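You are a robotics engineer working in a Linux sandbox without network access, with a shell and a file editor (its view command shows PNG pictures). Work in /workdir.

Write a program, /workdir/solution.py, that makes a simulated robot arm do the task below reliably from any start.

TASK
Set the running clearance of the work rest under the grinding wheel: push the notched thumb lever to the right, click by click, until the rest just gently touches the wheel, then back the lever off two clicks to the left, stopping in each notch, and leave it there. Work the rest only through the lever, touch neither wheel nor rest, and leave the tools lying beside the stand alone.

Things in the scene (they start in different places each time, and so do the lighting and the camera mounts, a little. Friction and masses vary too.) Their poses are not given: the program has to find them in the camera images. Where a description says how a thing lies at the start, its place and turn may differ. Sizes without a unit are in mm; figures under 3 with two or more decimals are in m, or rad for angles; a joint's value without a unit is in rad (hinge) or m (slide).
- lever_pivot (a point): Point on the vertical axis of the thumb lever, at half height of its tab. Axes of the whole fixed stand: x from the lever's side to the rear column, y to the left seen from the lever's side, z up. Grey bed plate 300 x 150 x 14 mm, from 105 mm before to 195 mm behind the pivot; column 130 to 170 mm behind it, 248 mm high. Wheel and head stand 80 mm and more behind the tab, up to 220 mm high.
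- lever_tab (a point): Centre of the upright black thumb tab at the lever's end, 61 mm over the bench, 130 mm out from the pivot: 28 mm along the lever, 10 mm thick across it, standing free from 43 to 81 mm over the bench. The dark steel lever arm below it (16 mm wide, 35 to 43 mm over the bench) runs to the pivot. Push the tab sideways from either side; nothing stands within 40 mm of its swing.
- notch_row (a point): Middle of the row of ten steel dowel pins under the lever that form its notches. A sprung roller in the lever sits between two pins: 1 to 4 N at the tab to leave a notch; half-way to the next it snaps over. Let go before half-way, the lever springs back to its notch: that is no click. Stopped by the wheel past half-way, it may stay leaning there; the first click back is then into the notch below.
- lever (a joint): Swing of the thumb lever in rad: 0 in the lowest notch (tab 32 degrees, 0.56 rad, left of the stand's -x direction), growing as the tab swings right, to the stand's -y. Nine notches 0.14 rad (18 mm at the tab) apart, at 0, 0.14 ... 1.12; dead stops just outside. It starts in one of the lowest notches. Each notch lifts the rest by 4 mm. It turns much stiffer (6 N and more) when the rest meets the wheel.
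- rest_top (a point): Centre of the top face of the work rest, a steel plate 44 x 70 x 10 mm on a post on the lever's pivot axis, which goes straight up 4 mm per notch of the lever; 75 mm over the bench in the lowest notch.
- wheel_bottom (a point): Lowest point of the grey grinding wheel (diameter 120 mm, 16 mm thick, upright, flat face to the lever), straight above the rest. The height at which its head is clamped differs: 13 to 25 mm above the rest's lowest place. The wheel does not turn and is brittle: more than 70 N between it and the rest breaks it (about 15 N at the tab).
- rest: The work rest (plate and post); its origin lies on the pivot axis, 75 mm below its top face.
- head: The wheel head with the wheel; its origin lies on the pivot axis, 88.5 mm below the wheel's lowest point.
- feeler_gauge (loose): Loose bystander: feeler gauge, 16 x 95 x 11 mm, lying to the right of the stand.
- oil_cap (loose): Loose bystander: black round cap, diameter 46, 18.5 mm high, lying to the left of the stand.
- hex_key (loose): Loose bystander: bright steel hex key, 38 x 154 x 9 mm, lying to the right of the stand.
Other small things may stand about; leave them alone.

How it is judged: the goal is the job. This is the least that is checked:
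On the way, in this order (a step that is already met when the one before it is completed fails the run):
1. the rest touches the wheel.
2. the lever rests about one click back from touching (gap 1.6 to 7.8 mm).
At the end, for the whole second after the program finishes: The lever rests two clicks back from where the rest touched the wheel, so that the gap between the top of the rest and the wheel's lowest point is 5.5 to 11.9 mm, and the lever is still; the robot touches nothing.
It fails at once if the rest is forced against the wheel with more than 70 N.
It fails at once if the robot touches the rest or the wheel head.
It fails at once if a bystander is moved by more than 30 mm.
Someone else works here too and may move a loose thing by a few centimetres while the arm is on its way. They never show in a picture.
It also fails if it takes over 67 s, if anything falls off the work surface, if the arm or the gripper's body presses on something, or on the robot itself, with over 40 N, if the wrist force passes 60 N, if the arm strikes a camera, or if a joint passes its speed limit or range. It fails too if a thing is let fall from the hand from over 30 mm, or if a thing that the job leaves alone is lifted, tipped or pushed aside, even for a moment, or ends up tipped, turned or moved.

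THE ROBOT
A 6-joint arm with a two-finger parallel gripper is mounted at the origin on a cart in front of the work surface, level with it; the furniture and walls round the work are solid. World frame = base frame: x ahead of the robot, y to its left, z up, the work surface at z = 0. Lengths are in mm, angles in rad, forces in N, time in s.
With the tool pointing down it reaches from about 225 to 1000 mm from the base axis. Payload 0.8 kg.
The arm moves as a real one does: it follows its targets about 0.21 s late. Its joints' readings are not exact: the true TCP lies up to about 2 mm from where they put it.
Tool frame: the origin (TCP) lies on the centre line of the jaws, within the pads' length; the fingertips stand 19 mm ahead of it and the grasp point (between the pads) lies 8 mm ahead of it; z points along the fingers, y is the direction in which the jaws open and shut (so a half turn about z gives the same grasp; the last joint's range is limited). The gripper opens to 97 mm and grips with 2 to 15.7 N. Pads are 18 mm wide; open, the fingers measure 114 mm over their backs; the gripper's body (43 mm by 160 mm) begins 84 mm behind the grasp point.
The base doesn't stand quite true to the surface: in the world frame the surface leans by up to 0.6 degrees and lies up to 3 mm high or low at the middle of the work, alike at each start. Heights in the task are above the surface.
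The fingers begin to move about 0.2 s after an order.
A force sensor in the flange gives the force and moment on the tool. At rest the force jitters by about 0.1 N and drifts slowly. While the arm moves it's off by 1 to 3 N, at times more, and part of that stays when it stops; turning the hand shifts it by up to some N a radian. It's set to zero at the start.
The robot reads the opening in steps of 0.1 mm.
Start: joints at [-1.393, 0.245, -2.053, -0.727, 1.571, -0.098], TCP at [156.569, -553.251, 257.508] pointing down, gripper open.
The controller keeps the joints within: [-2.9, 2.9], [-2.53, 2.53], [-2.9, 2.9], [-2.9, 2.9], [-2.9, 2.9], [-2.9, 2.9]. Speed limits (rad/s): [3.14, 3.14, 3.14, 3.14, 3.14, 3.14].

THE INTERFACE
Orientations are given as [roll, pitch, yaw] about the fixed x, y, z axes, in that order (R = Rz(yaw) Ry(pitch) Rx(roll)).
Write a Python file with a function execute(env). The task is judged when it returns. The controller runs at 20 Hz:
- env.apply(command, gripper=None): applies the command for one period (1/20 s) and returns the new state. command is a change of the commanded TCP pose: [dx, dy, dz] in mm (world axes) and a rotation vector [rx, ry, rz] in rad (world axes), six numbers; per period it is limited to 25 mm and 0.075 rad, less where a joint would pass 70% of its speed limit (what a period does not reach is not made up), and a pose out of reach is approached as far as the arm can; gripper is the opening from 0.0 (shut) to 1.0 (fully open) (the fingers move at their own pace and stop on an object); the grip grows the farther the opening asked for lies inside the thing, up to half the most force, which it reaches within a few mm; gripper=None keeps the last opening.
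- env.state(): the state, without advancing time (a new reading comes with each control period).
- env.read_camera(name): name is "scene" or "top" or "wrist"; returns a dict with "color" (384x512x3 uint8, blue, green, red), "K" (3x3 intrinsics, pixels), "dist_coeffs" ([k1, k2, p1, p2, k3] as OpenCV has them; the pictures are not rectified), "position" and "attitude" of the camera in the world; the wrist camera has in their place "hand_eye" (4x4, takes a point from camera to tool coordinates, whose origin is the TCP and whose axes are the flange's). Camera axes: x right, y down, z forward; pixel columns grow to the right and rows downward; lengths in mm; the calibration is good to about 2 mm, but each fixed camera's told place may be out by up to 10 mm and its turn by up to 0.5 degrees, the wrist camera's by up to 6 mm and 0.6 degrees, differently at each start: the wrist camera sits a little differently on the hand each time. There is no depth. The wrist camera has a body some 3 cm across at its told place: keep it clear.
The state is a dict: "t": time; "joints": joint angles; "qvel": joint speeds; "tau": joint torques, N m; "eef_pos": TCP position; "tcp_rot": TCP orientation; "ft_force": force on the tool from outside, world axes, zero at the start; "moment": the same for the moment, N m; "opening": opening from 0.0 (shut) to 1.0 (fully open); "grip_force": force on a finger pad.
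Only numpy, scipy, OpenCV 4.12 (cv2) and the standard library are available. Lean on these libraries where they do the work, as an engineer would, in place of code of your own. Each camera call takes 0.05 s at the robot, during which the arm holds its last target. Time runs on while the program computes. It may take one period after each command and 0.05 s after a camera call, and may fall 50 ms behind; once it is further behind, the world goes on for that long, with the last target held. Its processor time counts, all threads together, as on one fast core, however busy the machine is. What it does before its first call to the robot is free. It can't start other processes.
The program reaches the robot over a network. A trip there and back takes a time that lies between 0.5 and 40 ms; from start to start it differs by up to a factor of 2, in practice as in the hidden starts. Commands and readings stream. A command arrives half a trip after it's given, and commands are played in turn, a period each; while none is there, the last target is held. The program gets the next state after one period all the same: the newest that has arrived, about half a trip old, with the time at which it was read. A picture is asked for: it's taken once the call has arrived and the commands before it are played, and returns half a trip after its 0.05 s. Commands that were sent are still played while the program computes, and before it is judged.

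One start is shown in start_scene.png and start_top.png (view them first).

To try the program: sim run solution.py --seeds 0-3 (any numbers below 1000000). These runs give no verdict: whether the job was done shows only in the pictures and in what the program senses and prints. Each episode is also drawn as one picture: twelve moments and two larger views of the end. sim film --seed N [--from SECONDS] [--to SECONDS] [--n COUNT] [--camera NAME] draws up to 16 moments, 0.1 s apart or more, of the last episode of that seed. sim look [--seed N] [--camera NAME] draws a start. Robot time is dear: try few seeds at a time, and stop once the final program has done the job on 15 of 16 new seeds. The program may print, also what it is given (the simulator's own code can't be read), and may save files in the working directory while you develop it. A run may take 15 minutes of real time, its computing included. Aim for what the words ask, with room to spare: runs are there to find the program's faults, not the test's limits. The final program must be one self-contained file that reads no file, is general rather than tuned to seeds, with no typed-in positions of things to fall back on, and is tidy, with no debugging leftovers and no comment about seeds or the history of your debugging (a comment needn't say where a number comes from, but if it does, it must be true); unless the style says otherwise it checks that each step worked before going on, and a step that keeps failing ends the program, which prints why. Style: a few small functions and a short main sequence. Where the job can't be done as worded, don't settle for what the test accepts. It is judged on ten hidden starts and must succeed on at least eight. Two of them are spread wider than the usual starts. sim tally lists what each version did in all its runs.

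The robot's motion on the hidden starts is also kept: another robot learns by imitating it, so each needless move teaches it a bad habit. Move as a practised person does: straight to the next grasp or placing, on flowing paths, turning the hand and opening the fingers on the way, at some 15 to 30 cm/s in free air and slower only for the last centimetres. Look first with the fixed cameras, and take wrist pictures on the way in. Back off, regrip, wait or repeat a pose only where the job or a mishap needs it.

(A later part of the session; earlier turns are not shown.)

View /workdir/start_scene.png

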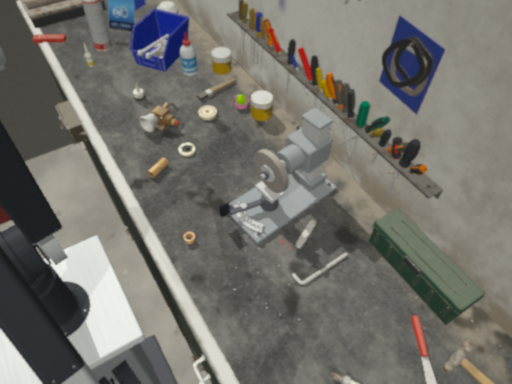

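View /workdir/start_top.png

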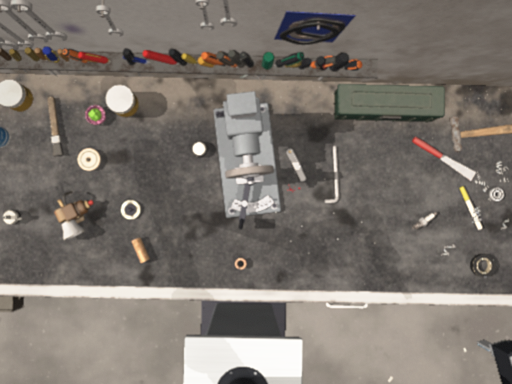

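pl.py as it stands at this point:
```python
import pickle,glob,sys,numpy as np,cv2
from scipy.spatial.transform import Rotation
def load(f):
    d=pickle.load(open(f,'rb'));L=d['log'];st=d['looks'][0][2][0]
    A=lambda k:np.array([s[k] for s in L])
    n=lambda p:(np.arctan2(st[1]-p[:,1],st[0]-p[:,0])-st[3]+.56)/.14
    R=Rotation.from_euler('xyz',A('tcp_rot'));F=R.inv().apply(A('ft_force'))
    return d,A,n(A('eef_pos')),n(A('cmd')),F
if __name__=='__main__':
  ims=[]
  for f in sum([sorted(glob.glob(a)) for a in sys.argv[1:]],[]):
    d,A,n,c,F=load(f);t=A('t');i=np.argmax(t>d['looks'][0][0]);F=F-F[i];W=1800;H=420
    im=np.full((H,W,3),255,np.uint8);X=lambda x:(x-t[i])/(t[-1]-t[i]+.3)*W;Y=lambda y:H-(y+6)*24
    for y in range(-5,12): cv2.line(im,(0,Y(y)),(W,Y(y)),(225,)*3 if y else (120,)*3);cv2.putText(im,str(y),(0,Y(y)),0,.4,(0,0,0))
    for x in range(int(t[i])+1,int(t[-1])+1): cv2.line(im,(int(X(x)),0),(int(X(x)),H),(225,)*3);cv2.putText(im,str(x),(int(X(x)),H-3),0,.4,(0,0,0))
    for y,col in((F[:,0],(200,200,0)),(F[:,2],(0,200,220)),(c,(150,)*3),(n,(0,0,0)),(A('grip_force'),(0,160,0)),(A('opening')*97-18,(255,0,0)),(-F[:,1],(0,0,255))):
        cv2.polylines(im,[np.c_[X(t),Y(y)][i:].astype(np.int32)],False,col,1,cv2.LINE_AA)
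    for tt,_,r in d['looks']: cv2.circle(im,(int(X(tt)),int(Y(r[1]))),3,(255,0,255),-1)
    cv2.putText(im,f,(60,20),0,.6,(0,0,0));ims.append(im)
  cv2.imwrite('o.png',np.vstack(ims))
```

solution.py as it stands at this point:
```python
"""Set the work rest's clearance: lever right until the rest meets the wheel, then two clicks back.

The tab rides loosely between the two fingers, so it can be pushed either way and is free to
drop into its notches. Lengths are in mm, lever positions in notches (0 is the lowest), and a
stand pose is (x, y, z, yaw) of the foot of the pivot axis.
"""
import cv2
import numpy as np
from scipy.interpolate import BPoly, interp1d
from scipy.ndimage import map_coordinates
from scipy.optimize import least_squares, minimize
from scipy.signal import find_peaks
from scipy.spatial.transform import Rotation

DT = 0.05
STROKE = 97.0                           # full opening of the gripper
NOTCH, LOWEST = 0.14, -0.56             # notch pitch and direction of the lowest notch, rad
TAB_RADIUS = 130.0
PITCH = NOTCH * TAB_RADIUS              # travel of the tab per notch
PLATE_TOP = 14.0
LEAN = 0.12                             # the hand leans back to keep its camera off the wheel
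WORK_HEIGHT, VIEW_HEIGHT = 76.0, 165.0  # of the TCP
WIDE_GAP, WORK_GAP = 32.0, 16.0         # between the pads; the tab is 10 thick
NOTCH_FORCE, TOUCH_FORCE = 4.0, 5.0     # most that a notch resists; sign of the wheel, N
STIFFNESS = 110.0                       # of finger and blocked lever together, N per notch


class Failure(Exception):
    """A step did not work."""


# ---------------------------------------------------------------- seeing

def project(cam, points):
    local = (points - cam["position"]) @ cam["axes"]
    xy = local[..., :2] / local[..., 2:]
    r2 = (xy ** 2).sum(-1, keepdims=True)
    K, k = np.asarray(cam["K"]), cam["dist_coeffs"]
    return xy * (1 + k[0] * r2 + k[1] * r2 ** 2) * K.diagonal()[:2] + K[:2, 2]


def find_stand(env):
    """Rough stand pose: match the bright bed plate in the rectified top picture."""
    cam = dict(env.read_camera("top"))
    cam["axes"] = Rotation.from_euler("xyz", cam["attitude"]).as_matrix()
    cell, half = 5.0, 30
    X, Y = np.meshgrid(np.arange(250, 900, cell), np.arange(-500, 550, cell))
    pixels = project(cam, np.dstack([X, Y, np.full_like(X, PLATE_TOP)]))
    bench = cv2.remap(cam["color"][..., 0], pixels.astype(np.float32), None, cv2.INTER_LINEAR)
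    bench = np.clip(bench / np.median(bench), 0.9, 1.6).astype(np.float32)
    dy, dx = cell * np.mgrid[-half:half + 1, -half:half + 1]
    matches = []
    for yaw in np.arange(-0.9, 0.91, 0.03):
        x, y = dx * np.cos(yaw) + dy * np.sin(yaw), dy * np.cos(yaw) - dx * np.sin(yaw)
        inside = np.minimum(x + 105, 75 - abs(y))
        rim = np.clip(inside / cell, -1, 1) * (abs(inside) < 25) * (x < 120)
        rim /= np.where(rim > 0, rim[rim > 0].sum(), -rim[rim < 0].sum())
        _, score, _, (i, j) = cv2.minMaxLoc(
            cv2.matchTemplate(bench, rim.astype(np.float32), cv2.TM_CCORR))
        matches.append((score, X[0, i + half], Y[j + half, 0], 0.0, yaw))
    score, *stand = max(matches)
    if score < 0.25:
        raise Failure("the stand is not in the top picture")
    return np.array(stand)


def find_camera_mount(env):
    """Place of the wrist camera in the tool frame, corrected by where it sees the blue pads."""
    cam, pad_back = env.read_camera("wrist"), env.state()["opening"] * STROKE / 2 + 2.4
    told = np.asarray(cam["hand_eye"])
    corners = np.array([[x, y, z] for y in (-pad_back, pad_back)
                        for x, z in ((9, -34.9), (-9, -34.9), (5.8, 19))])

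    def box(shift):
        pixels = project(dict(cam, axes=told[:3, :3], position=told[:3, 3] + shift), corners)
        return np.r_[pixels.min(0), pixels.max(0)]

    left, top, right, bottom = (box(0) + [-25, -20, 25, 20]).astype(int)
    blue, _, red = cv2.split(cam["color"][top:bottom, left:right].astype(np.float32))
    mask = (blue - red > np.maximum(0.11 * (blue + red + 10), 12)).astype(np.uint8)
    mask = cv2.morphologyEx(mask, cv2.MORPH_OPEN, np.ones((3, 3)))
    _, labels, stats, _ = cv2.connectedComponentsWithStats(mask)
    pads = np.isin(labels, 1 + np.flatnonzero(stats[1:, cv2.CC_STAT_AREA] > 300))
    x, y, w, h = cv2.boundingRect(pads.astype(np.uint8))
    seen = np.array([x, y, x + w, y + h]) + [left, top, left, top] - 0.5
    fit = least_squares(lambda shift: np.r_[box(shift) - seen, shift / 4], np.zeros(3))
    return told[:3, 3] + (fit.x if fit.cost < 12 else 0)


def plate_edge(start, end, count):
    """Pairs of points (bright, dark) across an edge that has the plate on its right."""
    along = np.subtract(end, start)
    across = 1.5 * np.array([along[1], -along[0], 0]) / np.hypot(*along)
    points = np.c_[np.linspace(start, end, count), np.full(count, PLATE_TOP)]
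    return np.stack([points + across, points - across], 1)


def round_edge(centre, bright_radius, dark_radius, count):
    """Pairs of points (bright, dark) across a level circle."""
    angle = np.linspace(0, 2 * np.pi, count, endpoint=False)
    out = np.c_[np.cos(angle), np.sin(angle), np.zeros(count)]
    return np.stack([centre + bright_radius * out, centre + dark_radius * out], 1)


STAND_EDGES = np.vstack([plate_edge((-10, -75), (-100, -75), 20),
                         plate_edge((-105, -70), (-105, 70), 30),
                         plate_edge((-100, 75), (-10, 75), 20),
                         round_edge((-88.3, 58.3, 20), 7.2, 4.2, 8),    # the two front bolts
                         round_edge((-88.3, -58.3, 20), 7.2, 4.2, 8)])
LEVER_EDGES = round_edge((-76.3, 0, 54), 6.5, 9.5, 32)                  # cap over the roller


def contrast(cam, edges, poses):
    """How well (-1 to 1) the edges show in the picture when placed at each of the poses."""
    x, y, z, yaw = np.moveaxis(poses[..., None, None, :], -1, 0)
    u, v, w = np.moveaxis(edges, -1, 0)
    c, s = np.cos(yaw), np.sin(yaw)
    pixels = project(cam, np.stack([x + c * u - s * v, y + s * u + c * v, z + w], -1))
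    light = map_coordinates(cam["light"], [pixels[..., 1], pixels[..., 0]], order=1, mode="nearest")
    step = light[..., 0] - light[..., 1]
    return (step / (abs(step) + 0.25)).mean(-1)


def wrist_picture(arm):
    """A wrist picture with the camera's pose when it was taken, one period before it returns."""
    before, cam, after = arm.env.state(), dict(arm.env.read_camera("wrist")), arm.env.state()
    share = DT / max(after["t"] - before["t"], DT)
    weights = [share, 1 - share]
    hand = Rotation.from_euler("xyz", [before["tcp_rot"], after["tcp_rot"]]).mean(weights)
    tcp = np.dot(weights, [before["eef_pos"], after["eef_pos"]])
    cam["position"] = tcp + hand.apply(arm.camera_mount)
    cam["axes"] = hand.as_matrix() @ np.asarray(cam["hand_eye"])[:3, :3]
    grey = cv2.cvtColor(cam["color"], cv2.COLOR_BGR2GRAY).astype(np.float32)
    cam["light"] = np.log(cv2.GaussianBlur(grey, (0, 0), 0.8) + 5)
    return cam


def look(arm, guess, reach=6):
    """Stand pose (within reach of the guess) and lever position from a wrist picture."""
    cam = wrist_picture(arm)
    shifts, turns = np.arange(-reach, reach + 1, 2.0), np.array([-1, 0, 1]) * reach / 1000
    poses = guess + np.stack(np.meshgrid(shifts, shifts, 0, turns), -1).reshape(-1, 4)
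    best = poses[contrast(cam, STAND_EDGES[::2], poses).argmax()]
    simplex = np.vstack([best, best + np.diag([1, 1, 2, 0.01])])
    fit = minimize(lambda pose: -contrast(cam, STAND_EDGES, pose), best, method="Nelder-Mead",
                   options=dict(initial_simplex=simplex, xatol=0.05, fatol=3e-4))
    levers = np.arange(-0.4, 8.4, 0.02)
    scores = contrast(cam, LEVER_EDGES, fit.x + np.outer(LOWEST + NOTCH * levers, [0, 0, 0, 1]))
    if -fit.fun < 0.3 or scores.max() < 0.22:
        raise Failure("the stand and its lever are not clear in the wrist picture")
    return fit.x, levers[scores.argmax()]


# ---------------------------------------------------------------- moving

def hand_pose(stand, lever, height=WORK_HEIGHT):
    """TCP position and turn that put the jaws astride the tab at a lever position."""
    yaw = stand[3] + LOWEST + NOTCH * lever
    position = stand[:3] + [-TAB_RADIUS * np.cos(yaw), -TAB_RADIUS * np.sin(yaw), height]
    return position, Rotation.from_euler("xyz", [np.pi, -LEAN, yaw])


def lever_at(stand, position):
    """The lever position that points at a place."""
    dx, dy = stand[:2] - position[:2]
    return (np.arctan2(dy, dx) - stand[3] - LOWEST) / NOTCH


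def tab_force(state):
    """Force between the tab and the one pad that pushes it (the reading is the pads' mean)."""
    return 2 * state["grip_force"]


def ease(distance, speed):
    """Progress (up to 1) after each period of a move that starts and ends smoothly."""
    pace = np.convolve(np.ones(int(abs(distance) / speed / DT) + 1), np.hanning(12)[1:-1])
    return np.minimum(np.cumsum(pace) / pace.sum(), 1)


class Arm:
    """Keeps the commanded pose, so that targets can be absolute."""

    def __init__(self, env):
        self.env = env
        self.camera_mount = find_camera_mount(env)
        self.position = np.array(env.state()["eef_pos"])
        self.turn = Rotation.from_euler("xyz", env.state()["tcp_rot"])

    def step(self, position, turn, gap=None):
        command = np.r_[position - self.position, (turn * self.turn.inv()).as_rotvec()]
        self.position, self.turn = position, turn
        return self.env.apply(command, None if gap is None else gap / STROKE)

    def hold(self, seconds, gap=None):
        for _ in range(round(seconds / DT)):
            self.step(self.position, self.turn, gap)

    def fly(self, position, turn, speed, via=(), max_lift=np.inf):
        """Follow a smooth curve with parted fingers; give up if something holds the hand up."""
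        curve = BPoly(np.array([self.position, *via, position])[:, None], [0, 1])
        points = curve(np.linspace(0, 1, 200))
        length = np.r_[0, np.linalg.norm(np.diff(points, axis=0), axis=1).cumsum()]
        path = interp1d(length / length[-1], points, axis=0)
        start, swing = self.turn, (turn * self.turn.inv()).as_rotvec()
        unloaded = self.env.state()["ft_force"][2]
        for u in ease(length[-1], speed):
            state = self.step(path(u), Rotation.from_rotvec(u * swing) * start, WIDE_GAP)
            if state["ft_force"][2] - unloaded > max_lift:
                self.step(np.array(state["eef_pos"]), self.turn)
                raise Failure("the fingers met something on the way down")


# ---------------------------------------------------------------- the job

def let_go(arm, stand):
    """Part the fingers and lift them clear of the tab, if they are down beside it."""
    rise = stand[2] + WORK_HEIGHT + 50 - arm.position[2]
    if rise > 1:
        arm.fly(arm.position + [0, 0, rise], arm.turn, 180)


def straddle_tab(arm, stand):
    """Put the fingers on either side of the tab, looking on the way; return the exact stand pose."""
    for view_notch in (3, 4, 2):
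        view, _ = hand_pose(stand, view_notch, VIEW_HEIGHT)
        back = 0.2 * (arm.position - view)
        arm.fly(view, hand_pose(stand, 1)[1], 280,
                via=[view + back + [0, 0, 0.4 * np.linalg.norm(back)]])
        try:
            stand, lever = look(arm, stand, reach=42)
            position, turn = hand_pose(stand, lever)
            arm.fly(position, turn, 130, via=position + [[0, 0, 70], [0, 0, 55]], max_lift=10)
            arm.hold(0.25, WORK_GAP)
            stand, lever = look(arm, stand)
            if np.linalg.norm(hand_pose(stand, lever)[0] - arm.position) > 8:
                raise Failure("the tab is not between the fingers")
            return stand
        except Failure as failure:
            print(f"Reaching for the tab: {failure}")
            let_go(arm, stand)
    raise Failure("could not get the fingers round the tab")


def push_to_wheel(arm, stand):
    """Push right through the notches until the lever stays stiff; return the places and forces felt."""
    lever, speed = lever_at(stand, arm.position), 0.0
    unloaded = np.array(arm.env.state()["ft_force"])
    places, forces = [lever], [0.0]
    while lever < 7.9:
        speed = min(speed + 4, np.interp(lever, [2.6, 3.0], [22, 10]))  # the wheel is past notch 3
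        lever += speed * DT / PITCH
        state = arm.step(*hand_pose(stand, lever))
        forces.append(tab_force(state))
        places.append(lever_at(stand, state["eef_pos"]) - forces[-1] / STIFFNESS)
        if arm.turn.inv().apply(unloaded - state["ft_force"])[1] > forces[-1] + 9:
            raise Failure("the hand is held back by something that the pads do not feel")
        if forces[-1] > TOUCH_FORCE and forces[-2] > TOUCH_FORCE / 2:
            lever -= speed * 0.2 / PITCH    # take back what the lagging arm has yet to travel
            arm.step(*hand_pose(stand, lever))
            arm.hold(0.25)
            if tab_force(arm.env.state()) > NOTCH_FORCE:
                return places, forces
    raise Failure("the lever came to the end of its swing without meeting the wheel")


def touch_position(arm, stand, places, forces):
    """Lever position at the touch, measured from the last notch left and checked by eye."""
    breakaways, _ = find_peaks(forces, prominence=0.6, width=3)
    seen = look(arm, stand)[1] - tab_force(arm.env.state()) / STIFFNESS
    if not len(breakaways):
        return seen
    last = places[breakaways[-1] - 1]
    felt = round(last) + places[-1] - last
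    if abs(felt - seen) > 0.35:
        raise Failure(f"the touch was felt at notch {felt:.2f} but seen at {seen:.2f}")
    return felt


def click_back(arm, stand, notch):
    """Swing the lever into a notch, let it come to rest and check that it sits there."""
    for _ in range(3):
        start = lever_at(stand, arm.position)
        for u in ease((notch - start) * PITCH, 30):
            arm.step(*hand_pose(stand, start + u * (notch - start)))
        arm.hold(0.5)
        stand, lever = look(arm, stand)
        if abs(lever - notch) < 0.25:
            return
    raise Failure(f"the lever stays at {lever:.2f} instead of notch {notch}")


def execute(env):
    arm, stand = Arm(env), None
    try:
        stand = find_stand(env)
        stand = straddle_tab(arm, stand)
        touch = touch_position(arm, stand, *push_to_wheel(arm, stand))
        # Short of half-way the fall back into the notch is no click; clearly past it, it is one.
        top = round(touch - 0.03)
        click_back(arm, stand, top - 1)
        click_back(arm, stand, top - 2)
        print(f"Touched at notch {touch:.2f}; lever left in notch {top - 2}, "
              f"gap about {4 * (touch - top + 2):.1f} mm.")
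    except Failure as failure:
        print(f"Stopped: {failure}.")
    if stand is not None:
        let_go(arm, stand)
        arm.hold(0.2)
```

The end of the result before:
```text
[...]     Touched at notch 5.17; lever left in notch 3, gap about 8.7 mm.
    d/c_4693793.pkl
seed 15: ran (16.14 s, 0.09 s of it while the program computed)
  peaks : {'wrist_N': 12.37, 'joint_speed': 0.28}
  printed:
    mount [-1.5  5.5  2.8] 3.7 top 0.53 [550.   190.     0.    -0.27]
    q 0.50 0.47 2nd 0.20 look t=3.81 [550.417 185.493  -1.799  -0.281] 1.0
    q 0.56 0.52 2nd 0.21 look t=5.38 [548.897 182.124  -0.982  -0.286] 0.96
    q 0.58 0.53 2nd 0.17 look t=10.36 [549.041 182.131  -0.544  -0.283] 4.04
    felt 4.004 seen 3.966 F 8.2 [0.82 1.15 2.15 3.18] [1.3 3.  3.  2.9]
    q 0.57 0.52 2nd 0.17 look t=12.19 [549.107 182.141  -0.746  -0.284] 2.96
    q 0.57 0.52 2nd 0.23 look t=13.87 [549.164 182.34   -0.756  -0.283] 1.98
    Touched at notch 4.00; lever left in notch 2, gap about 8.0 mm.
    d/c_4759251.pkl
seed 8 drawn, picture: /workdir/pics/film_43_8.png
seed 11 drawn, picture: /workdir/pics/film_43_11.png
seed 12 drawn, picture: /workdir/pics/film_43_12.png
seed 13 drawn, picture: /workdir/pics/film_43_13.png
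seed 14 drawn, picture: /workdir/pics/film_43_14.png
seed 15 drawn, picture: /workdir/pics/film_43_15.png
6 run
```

```bash
cd /workdir; python3 pl.py d/c_4759251.pkl d/c_4939998.pkl d/c_4729447.pkl; python3 - <<'E'
from pl import *
np.set_printoptions(suppress=True,linewidth=150,precision=2)
d,A,n,c,F=load('d/c_4759251.pkl');g=2*A('grip_force');i=np.argmax(g>5)
print(np.c_[A('t'),n,c,g,F-F[i-10],A('eef_pos')-A('cmd'),A('eef_pos')[:,2]][i-8:i+26]);print(A('joints').min(0),A('joints').max(0))
for f in sorted(glob.glob('d/[bc]_*')):
    d,A,n,c,F=load(f);ta=d['cams'][2][2]['t'];t=A('t');print(f,round(ta-t[t<ta].max(),3),d['looks'][0][2][0]-d['looks'][1][2][0],A('joints')[:,2].min().round(2),(2*A('grip_force')).max().round(1))
E
```

View /workdir/o.png

```text
[[  9.58   4.25   4.36   0.    -0.32   0.23   0.23   0.82   1.8    1.12  76.14]
 [  9.63   4.28   4.38   0.    -0.6    0.07   0.61   0.81   1.8    1.13  76.15]
 [  9.68   4.3    4.41   0.    -0.76   0.     0.84   0.81   1.81   1.14  76.17]
 [  9.73   4.33   4.44   0.    -0.59  -0.19   0.08   0.81   1.81   1.16  76.18]
 [  9.78   4.35   4.47   1.13   0.19  -0.78   1.63   0.84   1.95   1.19  76.22]
 [  9.83   4.37   4.49   2.28   0.23  -2.04   2.81   0.91   2.19   1.23  76.25]
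 [  9.88   4.38   4.52   3.59   0.57  -3.55   4.05   1.     2.5    1.29  76.31]
 [  9.93   4.39   4.55   4.89   0.68  -5.07   5.38   1.07   2.77   1.35  76.37]
 [  9.98   4.4    4.57   6.25   1.56  -6.64   6.58   1.14   3.02   1.41  76.43]
 [ 10.03   4.41   4.47   7.35   1.76  -7.51   7.56   0.64   0.91   1.47  76.49]
 [ 10.08   4.42   4.47   8.36   1.58  -8.7    8.16   0.61   0.76   1.52  76.54]
 [ 10.13   4.42   4.47   8.37   1.62  -8.78   8.67   0.61   0.72   1.53  76.55]
 [ 10.18   4.42   4.47   8.36   1.63  -8.84   8.62   0.61   0.72   1.53  76.55]
 [ 10.23   4.42   4.47   8.34   1.42  -8.65   8.74   0.61   0.72   1.53  76.55]
 [ 10.28   4.42   4.47   8.33   1.51  -8.92   8.55   0.6    0.72   1.53  76.55]
 [ 10.41   4.42   4.46   8.09   1.13  -8.3    8.71   0.59   0.7    1.52  76.55]
 [ 10.46   4.42   4.46   8.04   1.19  -8.36   8.57   0.56   0.6    1.52  76.54]
 [ 10.51   4.42   4.44   8.     0.99  -8.35   8.33   0.5    0.35   1.52  76.54]
 [ 10.56   4.42   4.42   7.96   1.01  -8.21   8.46   0.38  -0.12   1.52  76.54]
 [ 10.61   4.42   4.38   7.88   0.81  -8.32   8.07   0.19  -0.83   1.52  76.54]
 [ 10.66   4.42   4.32   7.73   0.52  -8.23   8.37  -0.09  -1.81   1.51  76.53]
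 [ 10.71   4.42   4.26   7.55   0.66  -7.71   8.24  -0.43  -3.     1.5   76.52]
 [ 10.76   4.42   4.18   7.73   0.84  -7.92   6.72  -0.86  -4.34   1.45  76.47]
 [ 10.81   4.42   4.1    7.85   0.77  -8.33   4.28  -1.35  -5.77   1.38  76.4 ]
 [ 10.86   4.42   4.02   7.17   2.21  -7.13   1.66  -1.88  -7.16   1.31  76.33]
 [ 10.91   4.41   3.94   4.67  -0.24  -4.79  -3.64  -2.29  -8.23   1.23  76.25]
 [ 10.96   4.39   3.86   3.22   0.16  -3.02  -3.47  -2.74  -9.27   0.96  75.98]
 [ 11.01   4.37   3.78   1.1    0.31  -1.23  -0.9   -3.32 -10.27   0.4   75.43]
 [ 11.06   4.32   3.69   0.    -0.58  -0.12   0.61  -4.01 -10.79  -0.13  74.89]
 [ 11.11   4.23   3.61   0.    -0.03   0.44   0.03  -4.16 -10.53  -0.16  74.86]
 [ 11.16   4.11   3.53   0.    -0.18  -0.1   -0.62  -3.88  -9.95   0.02  75.04]
 [ 11.21   4.02   3.45   3.    -1.21   3.35  -2.46  -3.72  -9.64   0.06  75.08]
 [ 11.26   3.92   3.37   2.22   0.14   2.18  -1.04  -3.76  -9.24   0.1   75.12]
 [ 11.31   3.81   3.31   1.6    0.44   2.09   0.99  -3.62  -8.42   0.17  75.19]]
[-1.39 -0.23 -2.63 -1.57  1.46 -0.1 ] [ 0.47  0.58 -2.05 -0.73  1.58  1.18]
d/b_4691803.pkl 0.075 [ 0.46  0.11 -1.39  0.  ] -2.61 7.9
d/b_4705633.pkl 0.092 [ 0.5   0.19 -2.51  0.  ] -2.63 7.3
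d/b_4833877.pkl 0.067 [ 0.81  0.77 -1.34  0.01] -2.65 7.6
d/b_4918292.pkl 0.083 [-0.13  0.27 -0.57 -0.  ] -2.58 7.5
d/c_4689531.pkl 0.083 [ 0.31 -0.15 -1.03 -0.  ] -2.6 8.1
d/c_4691803.pkl 0.075 [ 0.8   0.29 -1.15  0.01] -2.63 8.0
d/c_4693793.pkl 0.067 [ 0.91  0.49 -0.34  0.  ] -2.57 7.2
d/c_4729447.pkl 0.083 [ 0.83  0.7  -0.92  0.01] -2.69 7.8
d/c_4759251.pkl 0.083 [ 1.52  3.37 -0.82  0.01] -2.63 8.4
d/c_4939998.pkl 0.075 [ 0.77 -0.6  -0.98  0.  ] -2.64 8.2
```

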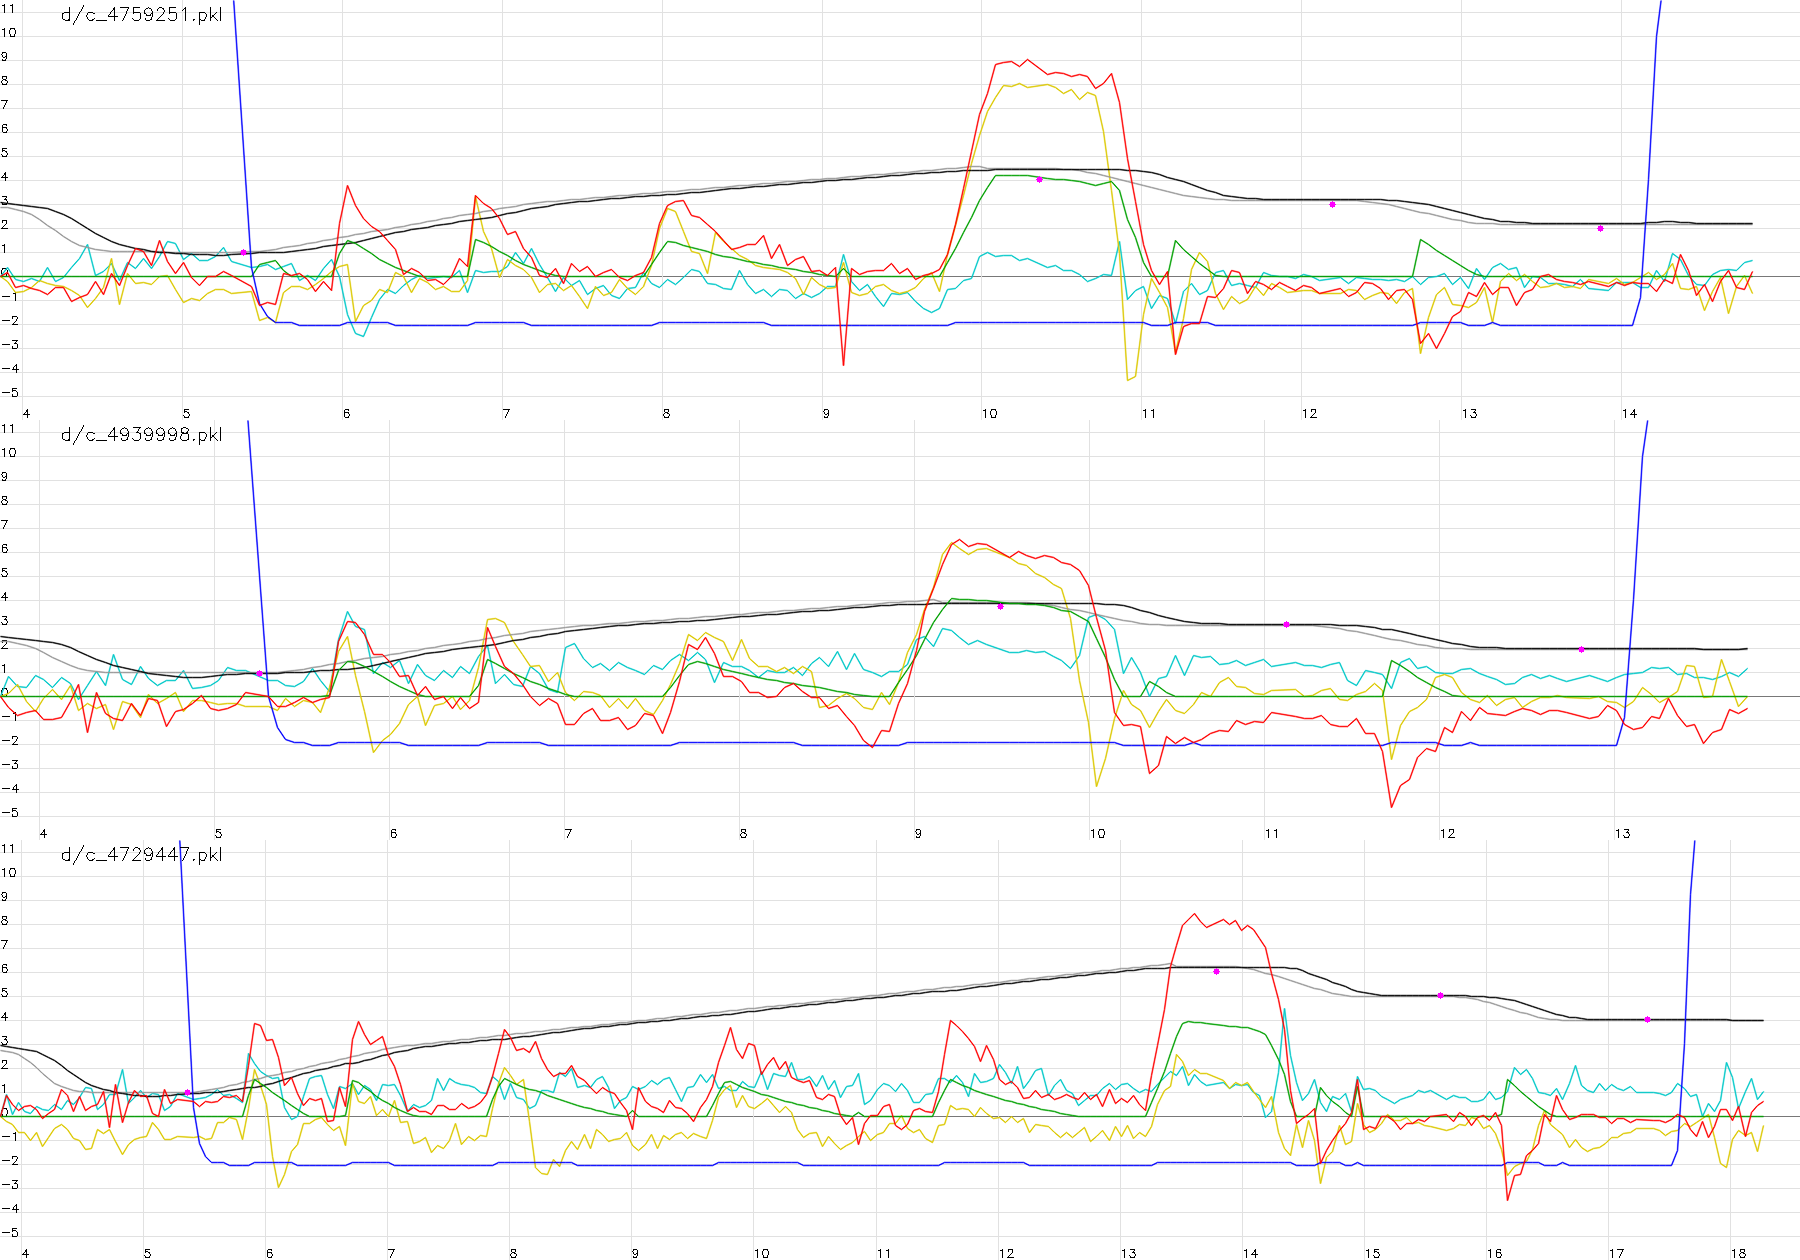

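```bash
cd /workdir; sed -i 's/NOTCH_FORCE, TOUCH_FORCE = 4.0, 5.0/NOTCH_FORCE, TOUCH_FORCE = 4.0, 4.6/; s/\[22, 10\]))  #/[22, 9]))   #/' solution.py; sed -n '/- the job/,$p' solution.py; sim run solution.py --seeds 100-107 | sed 's/(forces smoothed.*limit)//'
```

```text
# ---------------------------------------------------------------- the job

def let_go(arm, stand):
    """Part the fingers and lift them clear of the tab, if they are down beside it."""
    rise = stand[2] + WORK_HEIGHT + 50 - arm.position[2]
    if rise > 1:
        arm.fly(arm.position + [0, 0, rise], arm.turn, 180)


def straddle_tab(arm, stand):
    """Put the fingers on either side of the tab, looking on the way; return the exact stand pose."""
    for view_notch in (3, 4, 2):
        view, _ = hand_pose(stand, view_notch, VIEW_HEIGHT)
        back = 0.2 * (arm.position - view)
        arm.fly(view, hand_pose(stand, 1)[1], 280,
                via=[view + back + [0, 0, 0.4 * np.linalg.norm(back)]])
        try:
            stand, lever = look(arm, stand, reach=42)
            position, turn = hand_pose(stand, lever)
            arm.fly(position, turn, 130, via=position + [[0, 0, 70], [0, 0, 55]], max_lift=10)
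            arm.hold(0.25, WORK_GAP)
            stand, lever = look(arm, stand)
            if np.linalg.norm(hand_pose(stand, lever)[0] - arm.position) > 8:
                raise Failure("the tab is not between the fingers")
            return stand
        except Failure as failure:
            print(f"Reaching for the tab: {failure}")
            let_go(arm, stand)
    raise Failure("could not get the fingers round the tab")


def push_to_wheel(arm, stand):
    """Push right through the notches until the lever stays stiff; return the places and forces felt."""
    lever, speed = lever_at(stand, arm.position), 0.0
    unloaded = np.array(arm.env.state()["ft_force"])
    places, forces = [lever], [0.0]
    while lever < 7.9:
        speed = min(speed + 4, np.interp(lever, [2.6, 3.0], [22, 9]))   # the wheel is past notch 3
        lever += speed * DT / PITCH
        state = arm.step(*hand_pose(stand, lever))
        forces.append(tab_force(state))
        places.append(lever_at(stand, state["eef_pos"]) - forces[-1] / STIFFNESS)
        if arm.turn.inv().apply(unloaded - state["ft_force"])[1] > forces[-1] + 9:
            raise Failure("the hand is held back by something that the pads do not feel")
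        if forces[-1] > TOUCH_FORCE and forces[-2] > TOUCH_FORCE / 2:
            lever -= speed * 0.2 / PITCH    # take back what the lagging arm has yet to travel
            arm.step(*hand_pose(stand, lever))
            arm.hold(0.25)
            if tab_force(arm.env.state()) > NOTCH_FORCE:
                return places, forces
    raise Failure("the lever came to the end of its swing without meeting the wheel")


def touch_position(arm, stand, places, forces):
    """Lever position at the touch, measured from the last notch left and checked by eye."""
    breakaways, _ = find_peaks(forces, prominence=0.6, width=3)
    seen = look(arm, stand)[1] - tab_force(arm.env.state()) / STIFFNESS
    if not len(breakaways):
        return seen
    last = places[breakaways[-1] - 1]
    felt = round(last) + places[-1] - last
    if abs(felt - seen) > 0.35:
        raise Failure(f"the touch was felt at notch {felt:.2f} but seen at {seen:.2f}")
    return felt


def click_back(arm, stand, notch):
    """Swing the lever into a notch, let it come to rest and check that it sits there."""
    for _ in range(3):
        start = lever_at(stand, arm.position)
        for u in ease((notch - start) * PITCH, 30):
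            arm.step(*hand_pose(stand, start + u * (notch - start)))
        arm.hold(0.5)
        stand, lever = look(arm, stand)
        if abs(lever - notch) < 0.25:
            return
    raise Failure(f"the lever stays at {lever:.2f} instead of notch {notch}")


def execute(env):
    arm, stand = Arm(env), None
    try:
        stand = find_stand(env)
        stand = straddle_tab(arm, stand)
        touch = touch_position(arm, stand, *push_to_wheel(arm, stand))
        # Short of half-way the fall back into the notch is no click; clearly past it, it is one.
        top = round(touch - 0.03)
        click_back(arm, stand, top - 1)
        click_back(arm, stand, top - 2)
        print(f"Touched at notch {touch:.2f}; lever left in notch {top - 2}, "
              f"gap about {4 * (touch - top + 2):.1f} mm.")
    except Failure as failure:
        print(f"Stopped: {failure}.")
    if stand is not None:
        let_go(arm, stand)
        arm.hold(0.2)
seed 100: ran (16.93 s, 0.07 s of it while the program computed)
  peaks : {'wrist_N': 8.68, 'joint_speed': 0.26}
  printed:
    Touched at notch 4.79; lever left in notch 3, gap about 7.2 mm.
seed 101: ran (16.25 s, 0.1 s of it while the program computed)
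  peaks : {'wrist_N': 6.84, 'joint_speed': 0.21}
  printed:
    Touched at notch 4.35; lever left in notch 2, gap about 9.4 mm.
seed 102: ran (14.1 s, 0.1 s of it while the program computed)
  peaks : {'wrist_N': 7.06, 'joint_speed': 0.24}
  printed:
    Touched at notch 3.84; lever left in notch 2, gap about 7.4 mm.
seed 103: ran (14.17 s, 0.1 s of it while the program computed)
  peaks : {'wrist_N': 8.75, 'joint_speed': 0.21}
  printed:
    Touched at notch 3.53; lever left in notch 2, gap about 6.1 mm.
seed 104: ran (16.17 s, 0.07 s of it while the program computed)
  peaks : {'wrist_N': 8.53, 'joint_speed': 0.32}
  printed:
    Touched at notch 4.10; lever left in notch 2, gap about 8.4 mm.
seed 105: ran (17.12 s, 0.11 s of it while the program computed)
  peaks : {'wrist_N': 6.87, 'joint_speed': 0.25}
  printed:
    Touched at notch 4.75; lever left in notch 3, gap about 7.0 mm.
seed 106: ran (15.36 s, 0.1 s of it while the program computed)
  peaks : {'wrist_N': 7.5, 'joint_speed': 0.21}
  printed:
    Touched at notch 4.48; lever left in notch 2, gap about 9.9 mm.
seed 107: ran (16.37 s, 0.08 s of it while the program computed)
  peaks : {'wrist_N': 7.08, 'joint_speed': 0.26}
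  printed:
    Touched at notch 4.24; lever left in notch 2, gap about 8.9 mm.
seed 100 drawn, picture: /workdir/pics/film_51_100.png
seed 101 drawn, picture: /workdir/pics/film_51_101.png
seed 102 drawn, picture: /workdir/pics/film_51_102.png
seed 103 drawn, picture: /workdir/pics/film_51_103.png
seed 104 drawn, picture: /workdir/pics/film_51_104.png
seed 105 drawn, picture: /workdir/pics/film_51_105.png
seed 106 drawn, picture: /workdir/pics/film_51_106.png
seed 107 drawn, picture: /workdir/pics/film_51_107.png
8 run
```

```bash
cd /workdir; sim run solution.py --seeds 108-115 | sed 's/(forces smoothed.*limit)//' | grep -v drawn; python3 - <<'E'
import cv2,glob,numpy as np
ims=[]
for s in range(100,116):
    im=cv2.imread(glob.glob(f'pics/film_*_{s}.png')[-1])[675:1025,60:560].copy();cv2.putText(im,str(s),(5,340),0,.9,(0,255,255),2);ims.append(im)
cv2.imwrite('o.png',np.vstack([np.hstack(ims[i*4:i*4+4]) for i in range(4)]))
E
f=$(sim film --seed 103 --from 8.6 --to 14 --n 16 --camera wrist | grep -o '/workdir.*png'); cp $f o2.png; sim tally
```

View /workdir/o.png

View /workdir/o2.png

```text
seed 108: ran (16.2 s, 0.07 s of it while the program computed)
  peaks : {'wrist_N': 7.98, 'joint_speed': 0.27}
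  printed:
    Touched at notch 4.02; lever left in notch 2, gap about 8.1 mm.
seed 109: ran (13.97 s, 0.12 s of it while the program computed)
  peaks : {'wrist_N': 7.96, 'joint_speed': 0.22}
  printed:
    Touched at notch 3.76; lever left in notch 2, gap about 7.0 mm.
seed 110: ran (18.31 s, 0.09 s of it while the program computed)
  peaks : {'wrist_N': 6.87, 'joint_speed': 0.23}
  printed:
    Touched at notch 5.34; lever left in notch 3, gap about 9.3 mm.
seed 111: ran (17.68 s, 0.1 s of it while the program computed)
  peaks : {'wrist_N': 7.73, 'joint_speed': 0.24}
  printed:
    Touched at notch 5.05; lever left in notch 3, gap about 8.2 mm.
seed 112: ran (19.72 s, 0.07 s of it while the program computed)
  peaks : {'wrist_N': 7.0, 'joint_speed': 0.26}
  printed:
    Touched at notch 5.62; lever left in notch 4, gap about 6.5 mm.
seed 113: ran (17.33 s, 0.1 s of it while the program computed)
  peaks : {'wrist_N': 8.87, 'joint_speed': 0.22}
  printed:
    Touched at notch 5.58; lever left in notch 4, gap about 6.3 mm.
seed 114: ran (13.41 s, 0.07 s of it while the program computed)
  peaks : {'wrist_N': 7.51, 'joint_speed': 0.22}
  printed:
    Touched at notch 3.60; lever left in notch 2, gap about 6.4 mm.
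seed 115: ran (19.21 s, 0.08 s of it while the program computed)
  peaks : {'wrist_N': 7.46, 'joint_speed': 0.27}
  printed:
    Touched at notch 5.74; lever left in notch 4, gap about 7.0 mm.
8 run
version 1, grab.py: 6 runs, on seeds 0-5; peak wrist force 0 N, highest fall 0 mm, largest shift of a thing to be left alone 0 mm
version 2, grab.py: 16 runs, on seeds 0-15; peak wrist force 0 N, highest fall 0 mm, largest shift of a thing to be left alone 0 mm
version 3, e1.py: 4 runs, on seeds 0-3; peak wrist force 0 N, highest fall 0 mm, largest shift of a thing to be left alone 0 mm
version 4, e2.py: 3 runs, on seeds 0-2; peak wrist force 9 N, highest fall 0 mm, largest shift of a thing to be left alone 0 mm
version 5, dev.py: 4 runs, on seeds 3-6; peak wrist force 9 N, highest fall 0 mm, largest shift of a thing to be left alone 0 mm
version 6, dev.py: 4 runs, on seeds 7-10; peak wrist force 10 N, highest fall 0 mm, largest shift of a thing to be left alone 0 mm
version 7, dev.py: 6 runs, on seeds 8,11-15; peak wrist force 12 N, highest fall 0 mm, largest shift of a thing to be left alone 0 mm
version 8, solution.py as it stands: 16 runs, on seeds 100-115; peak wrist force 9 N, highest fall 0 mm, largest shift of a thing to be left alone 0 mm
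```

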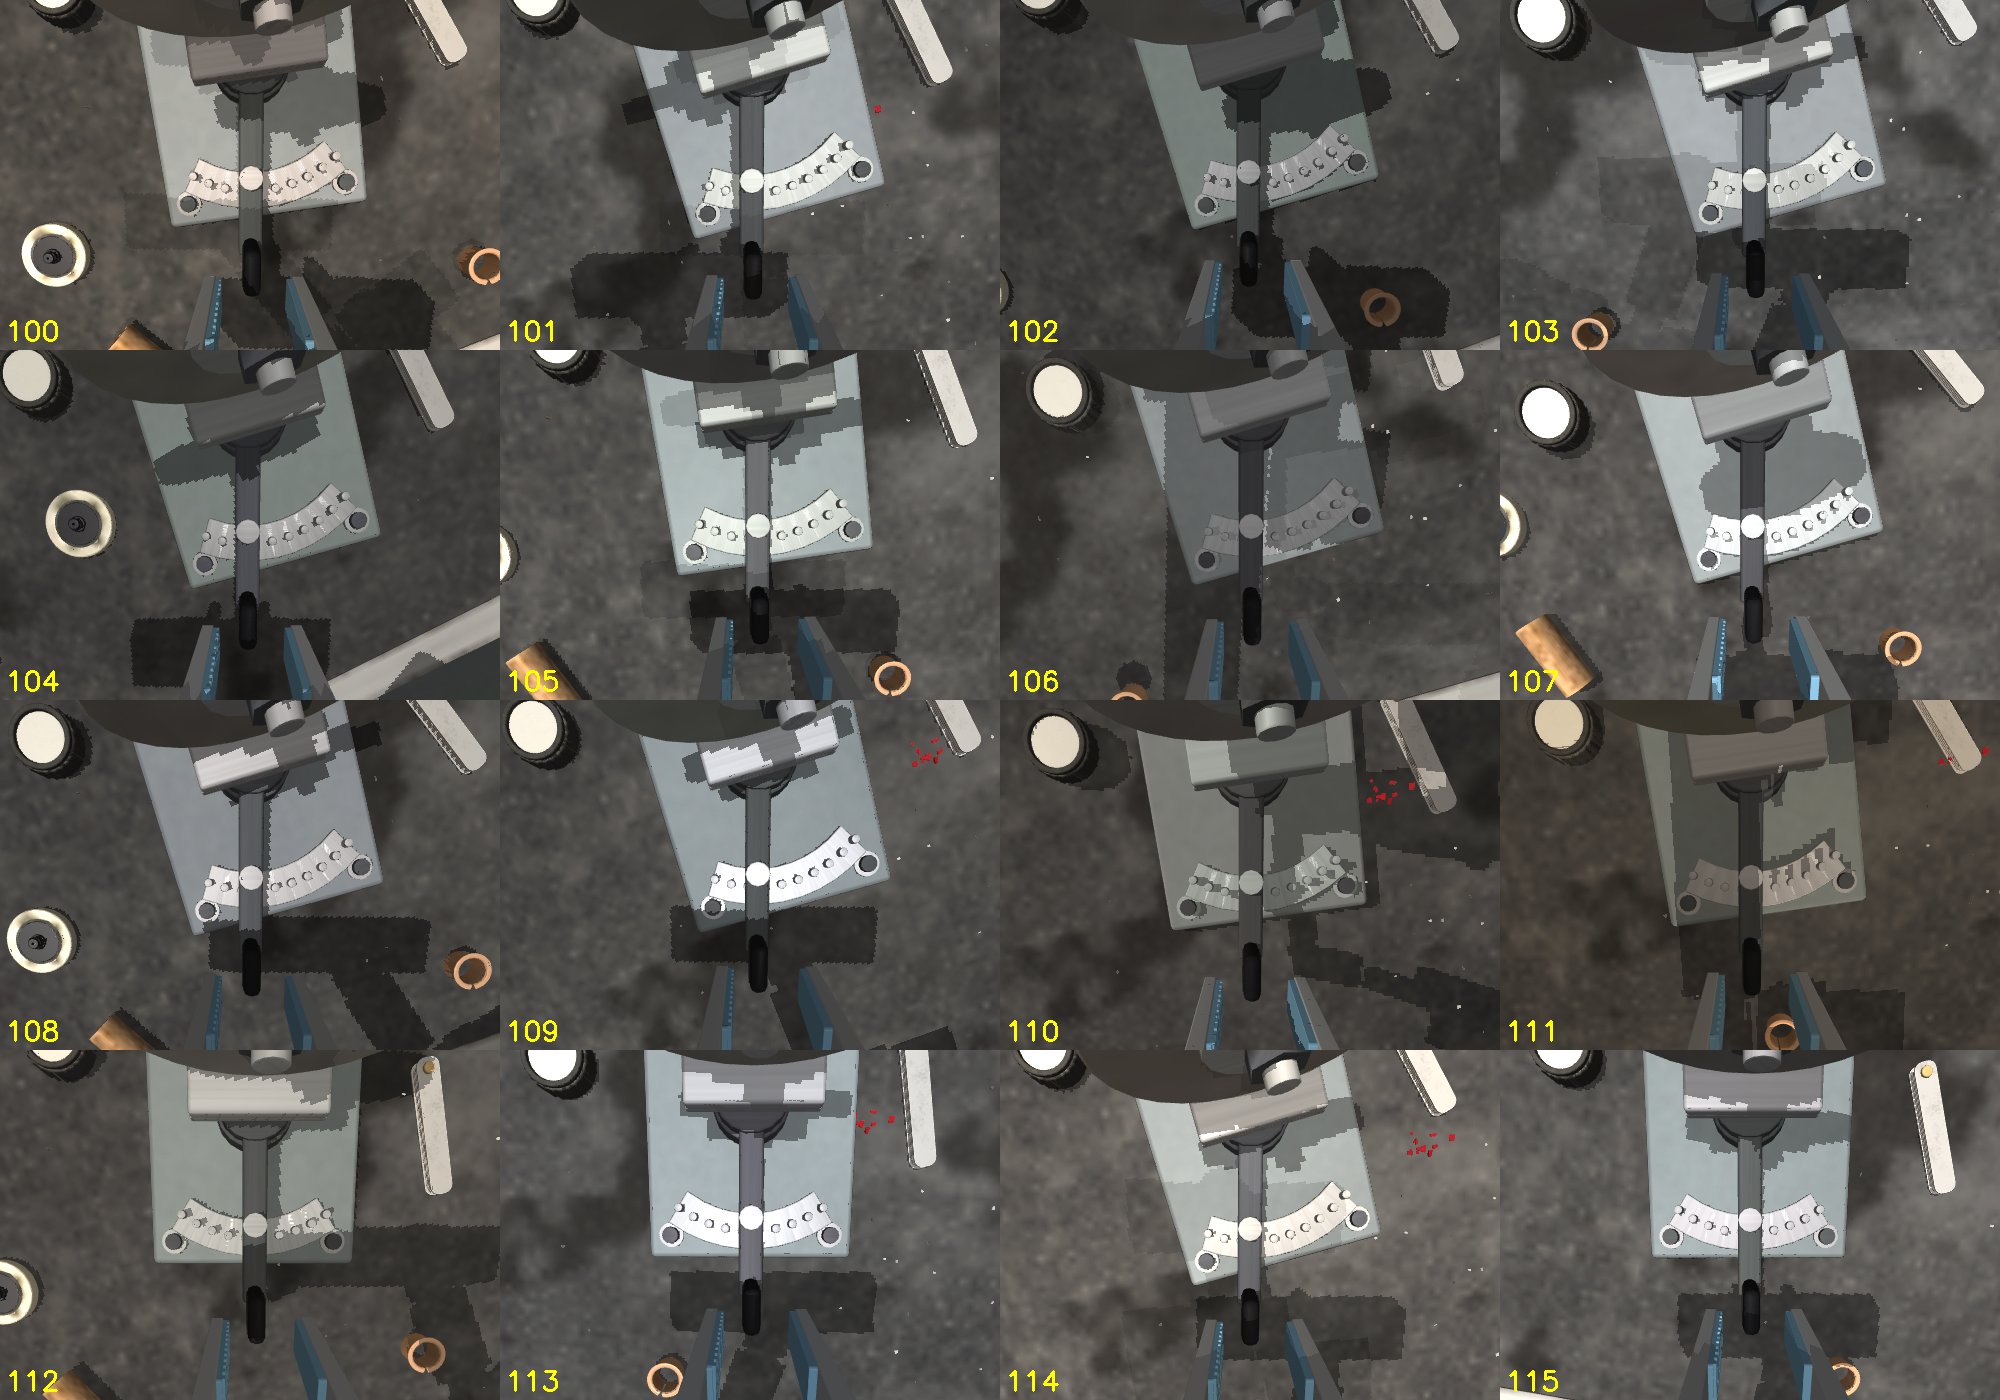

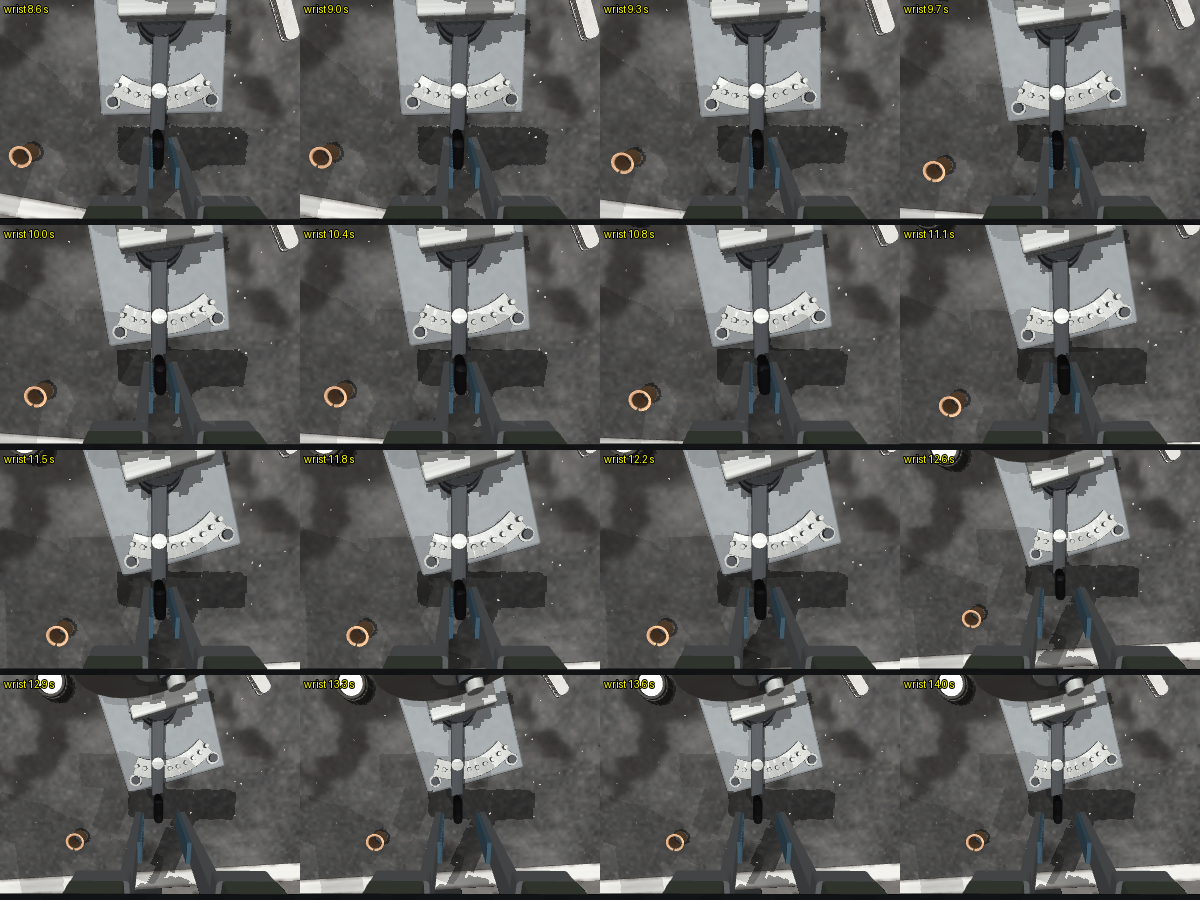

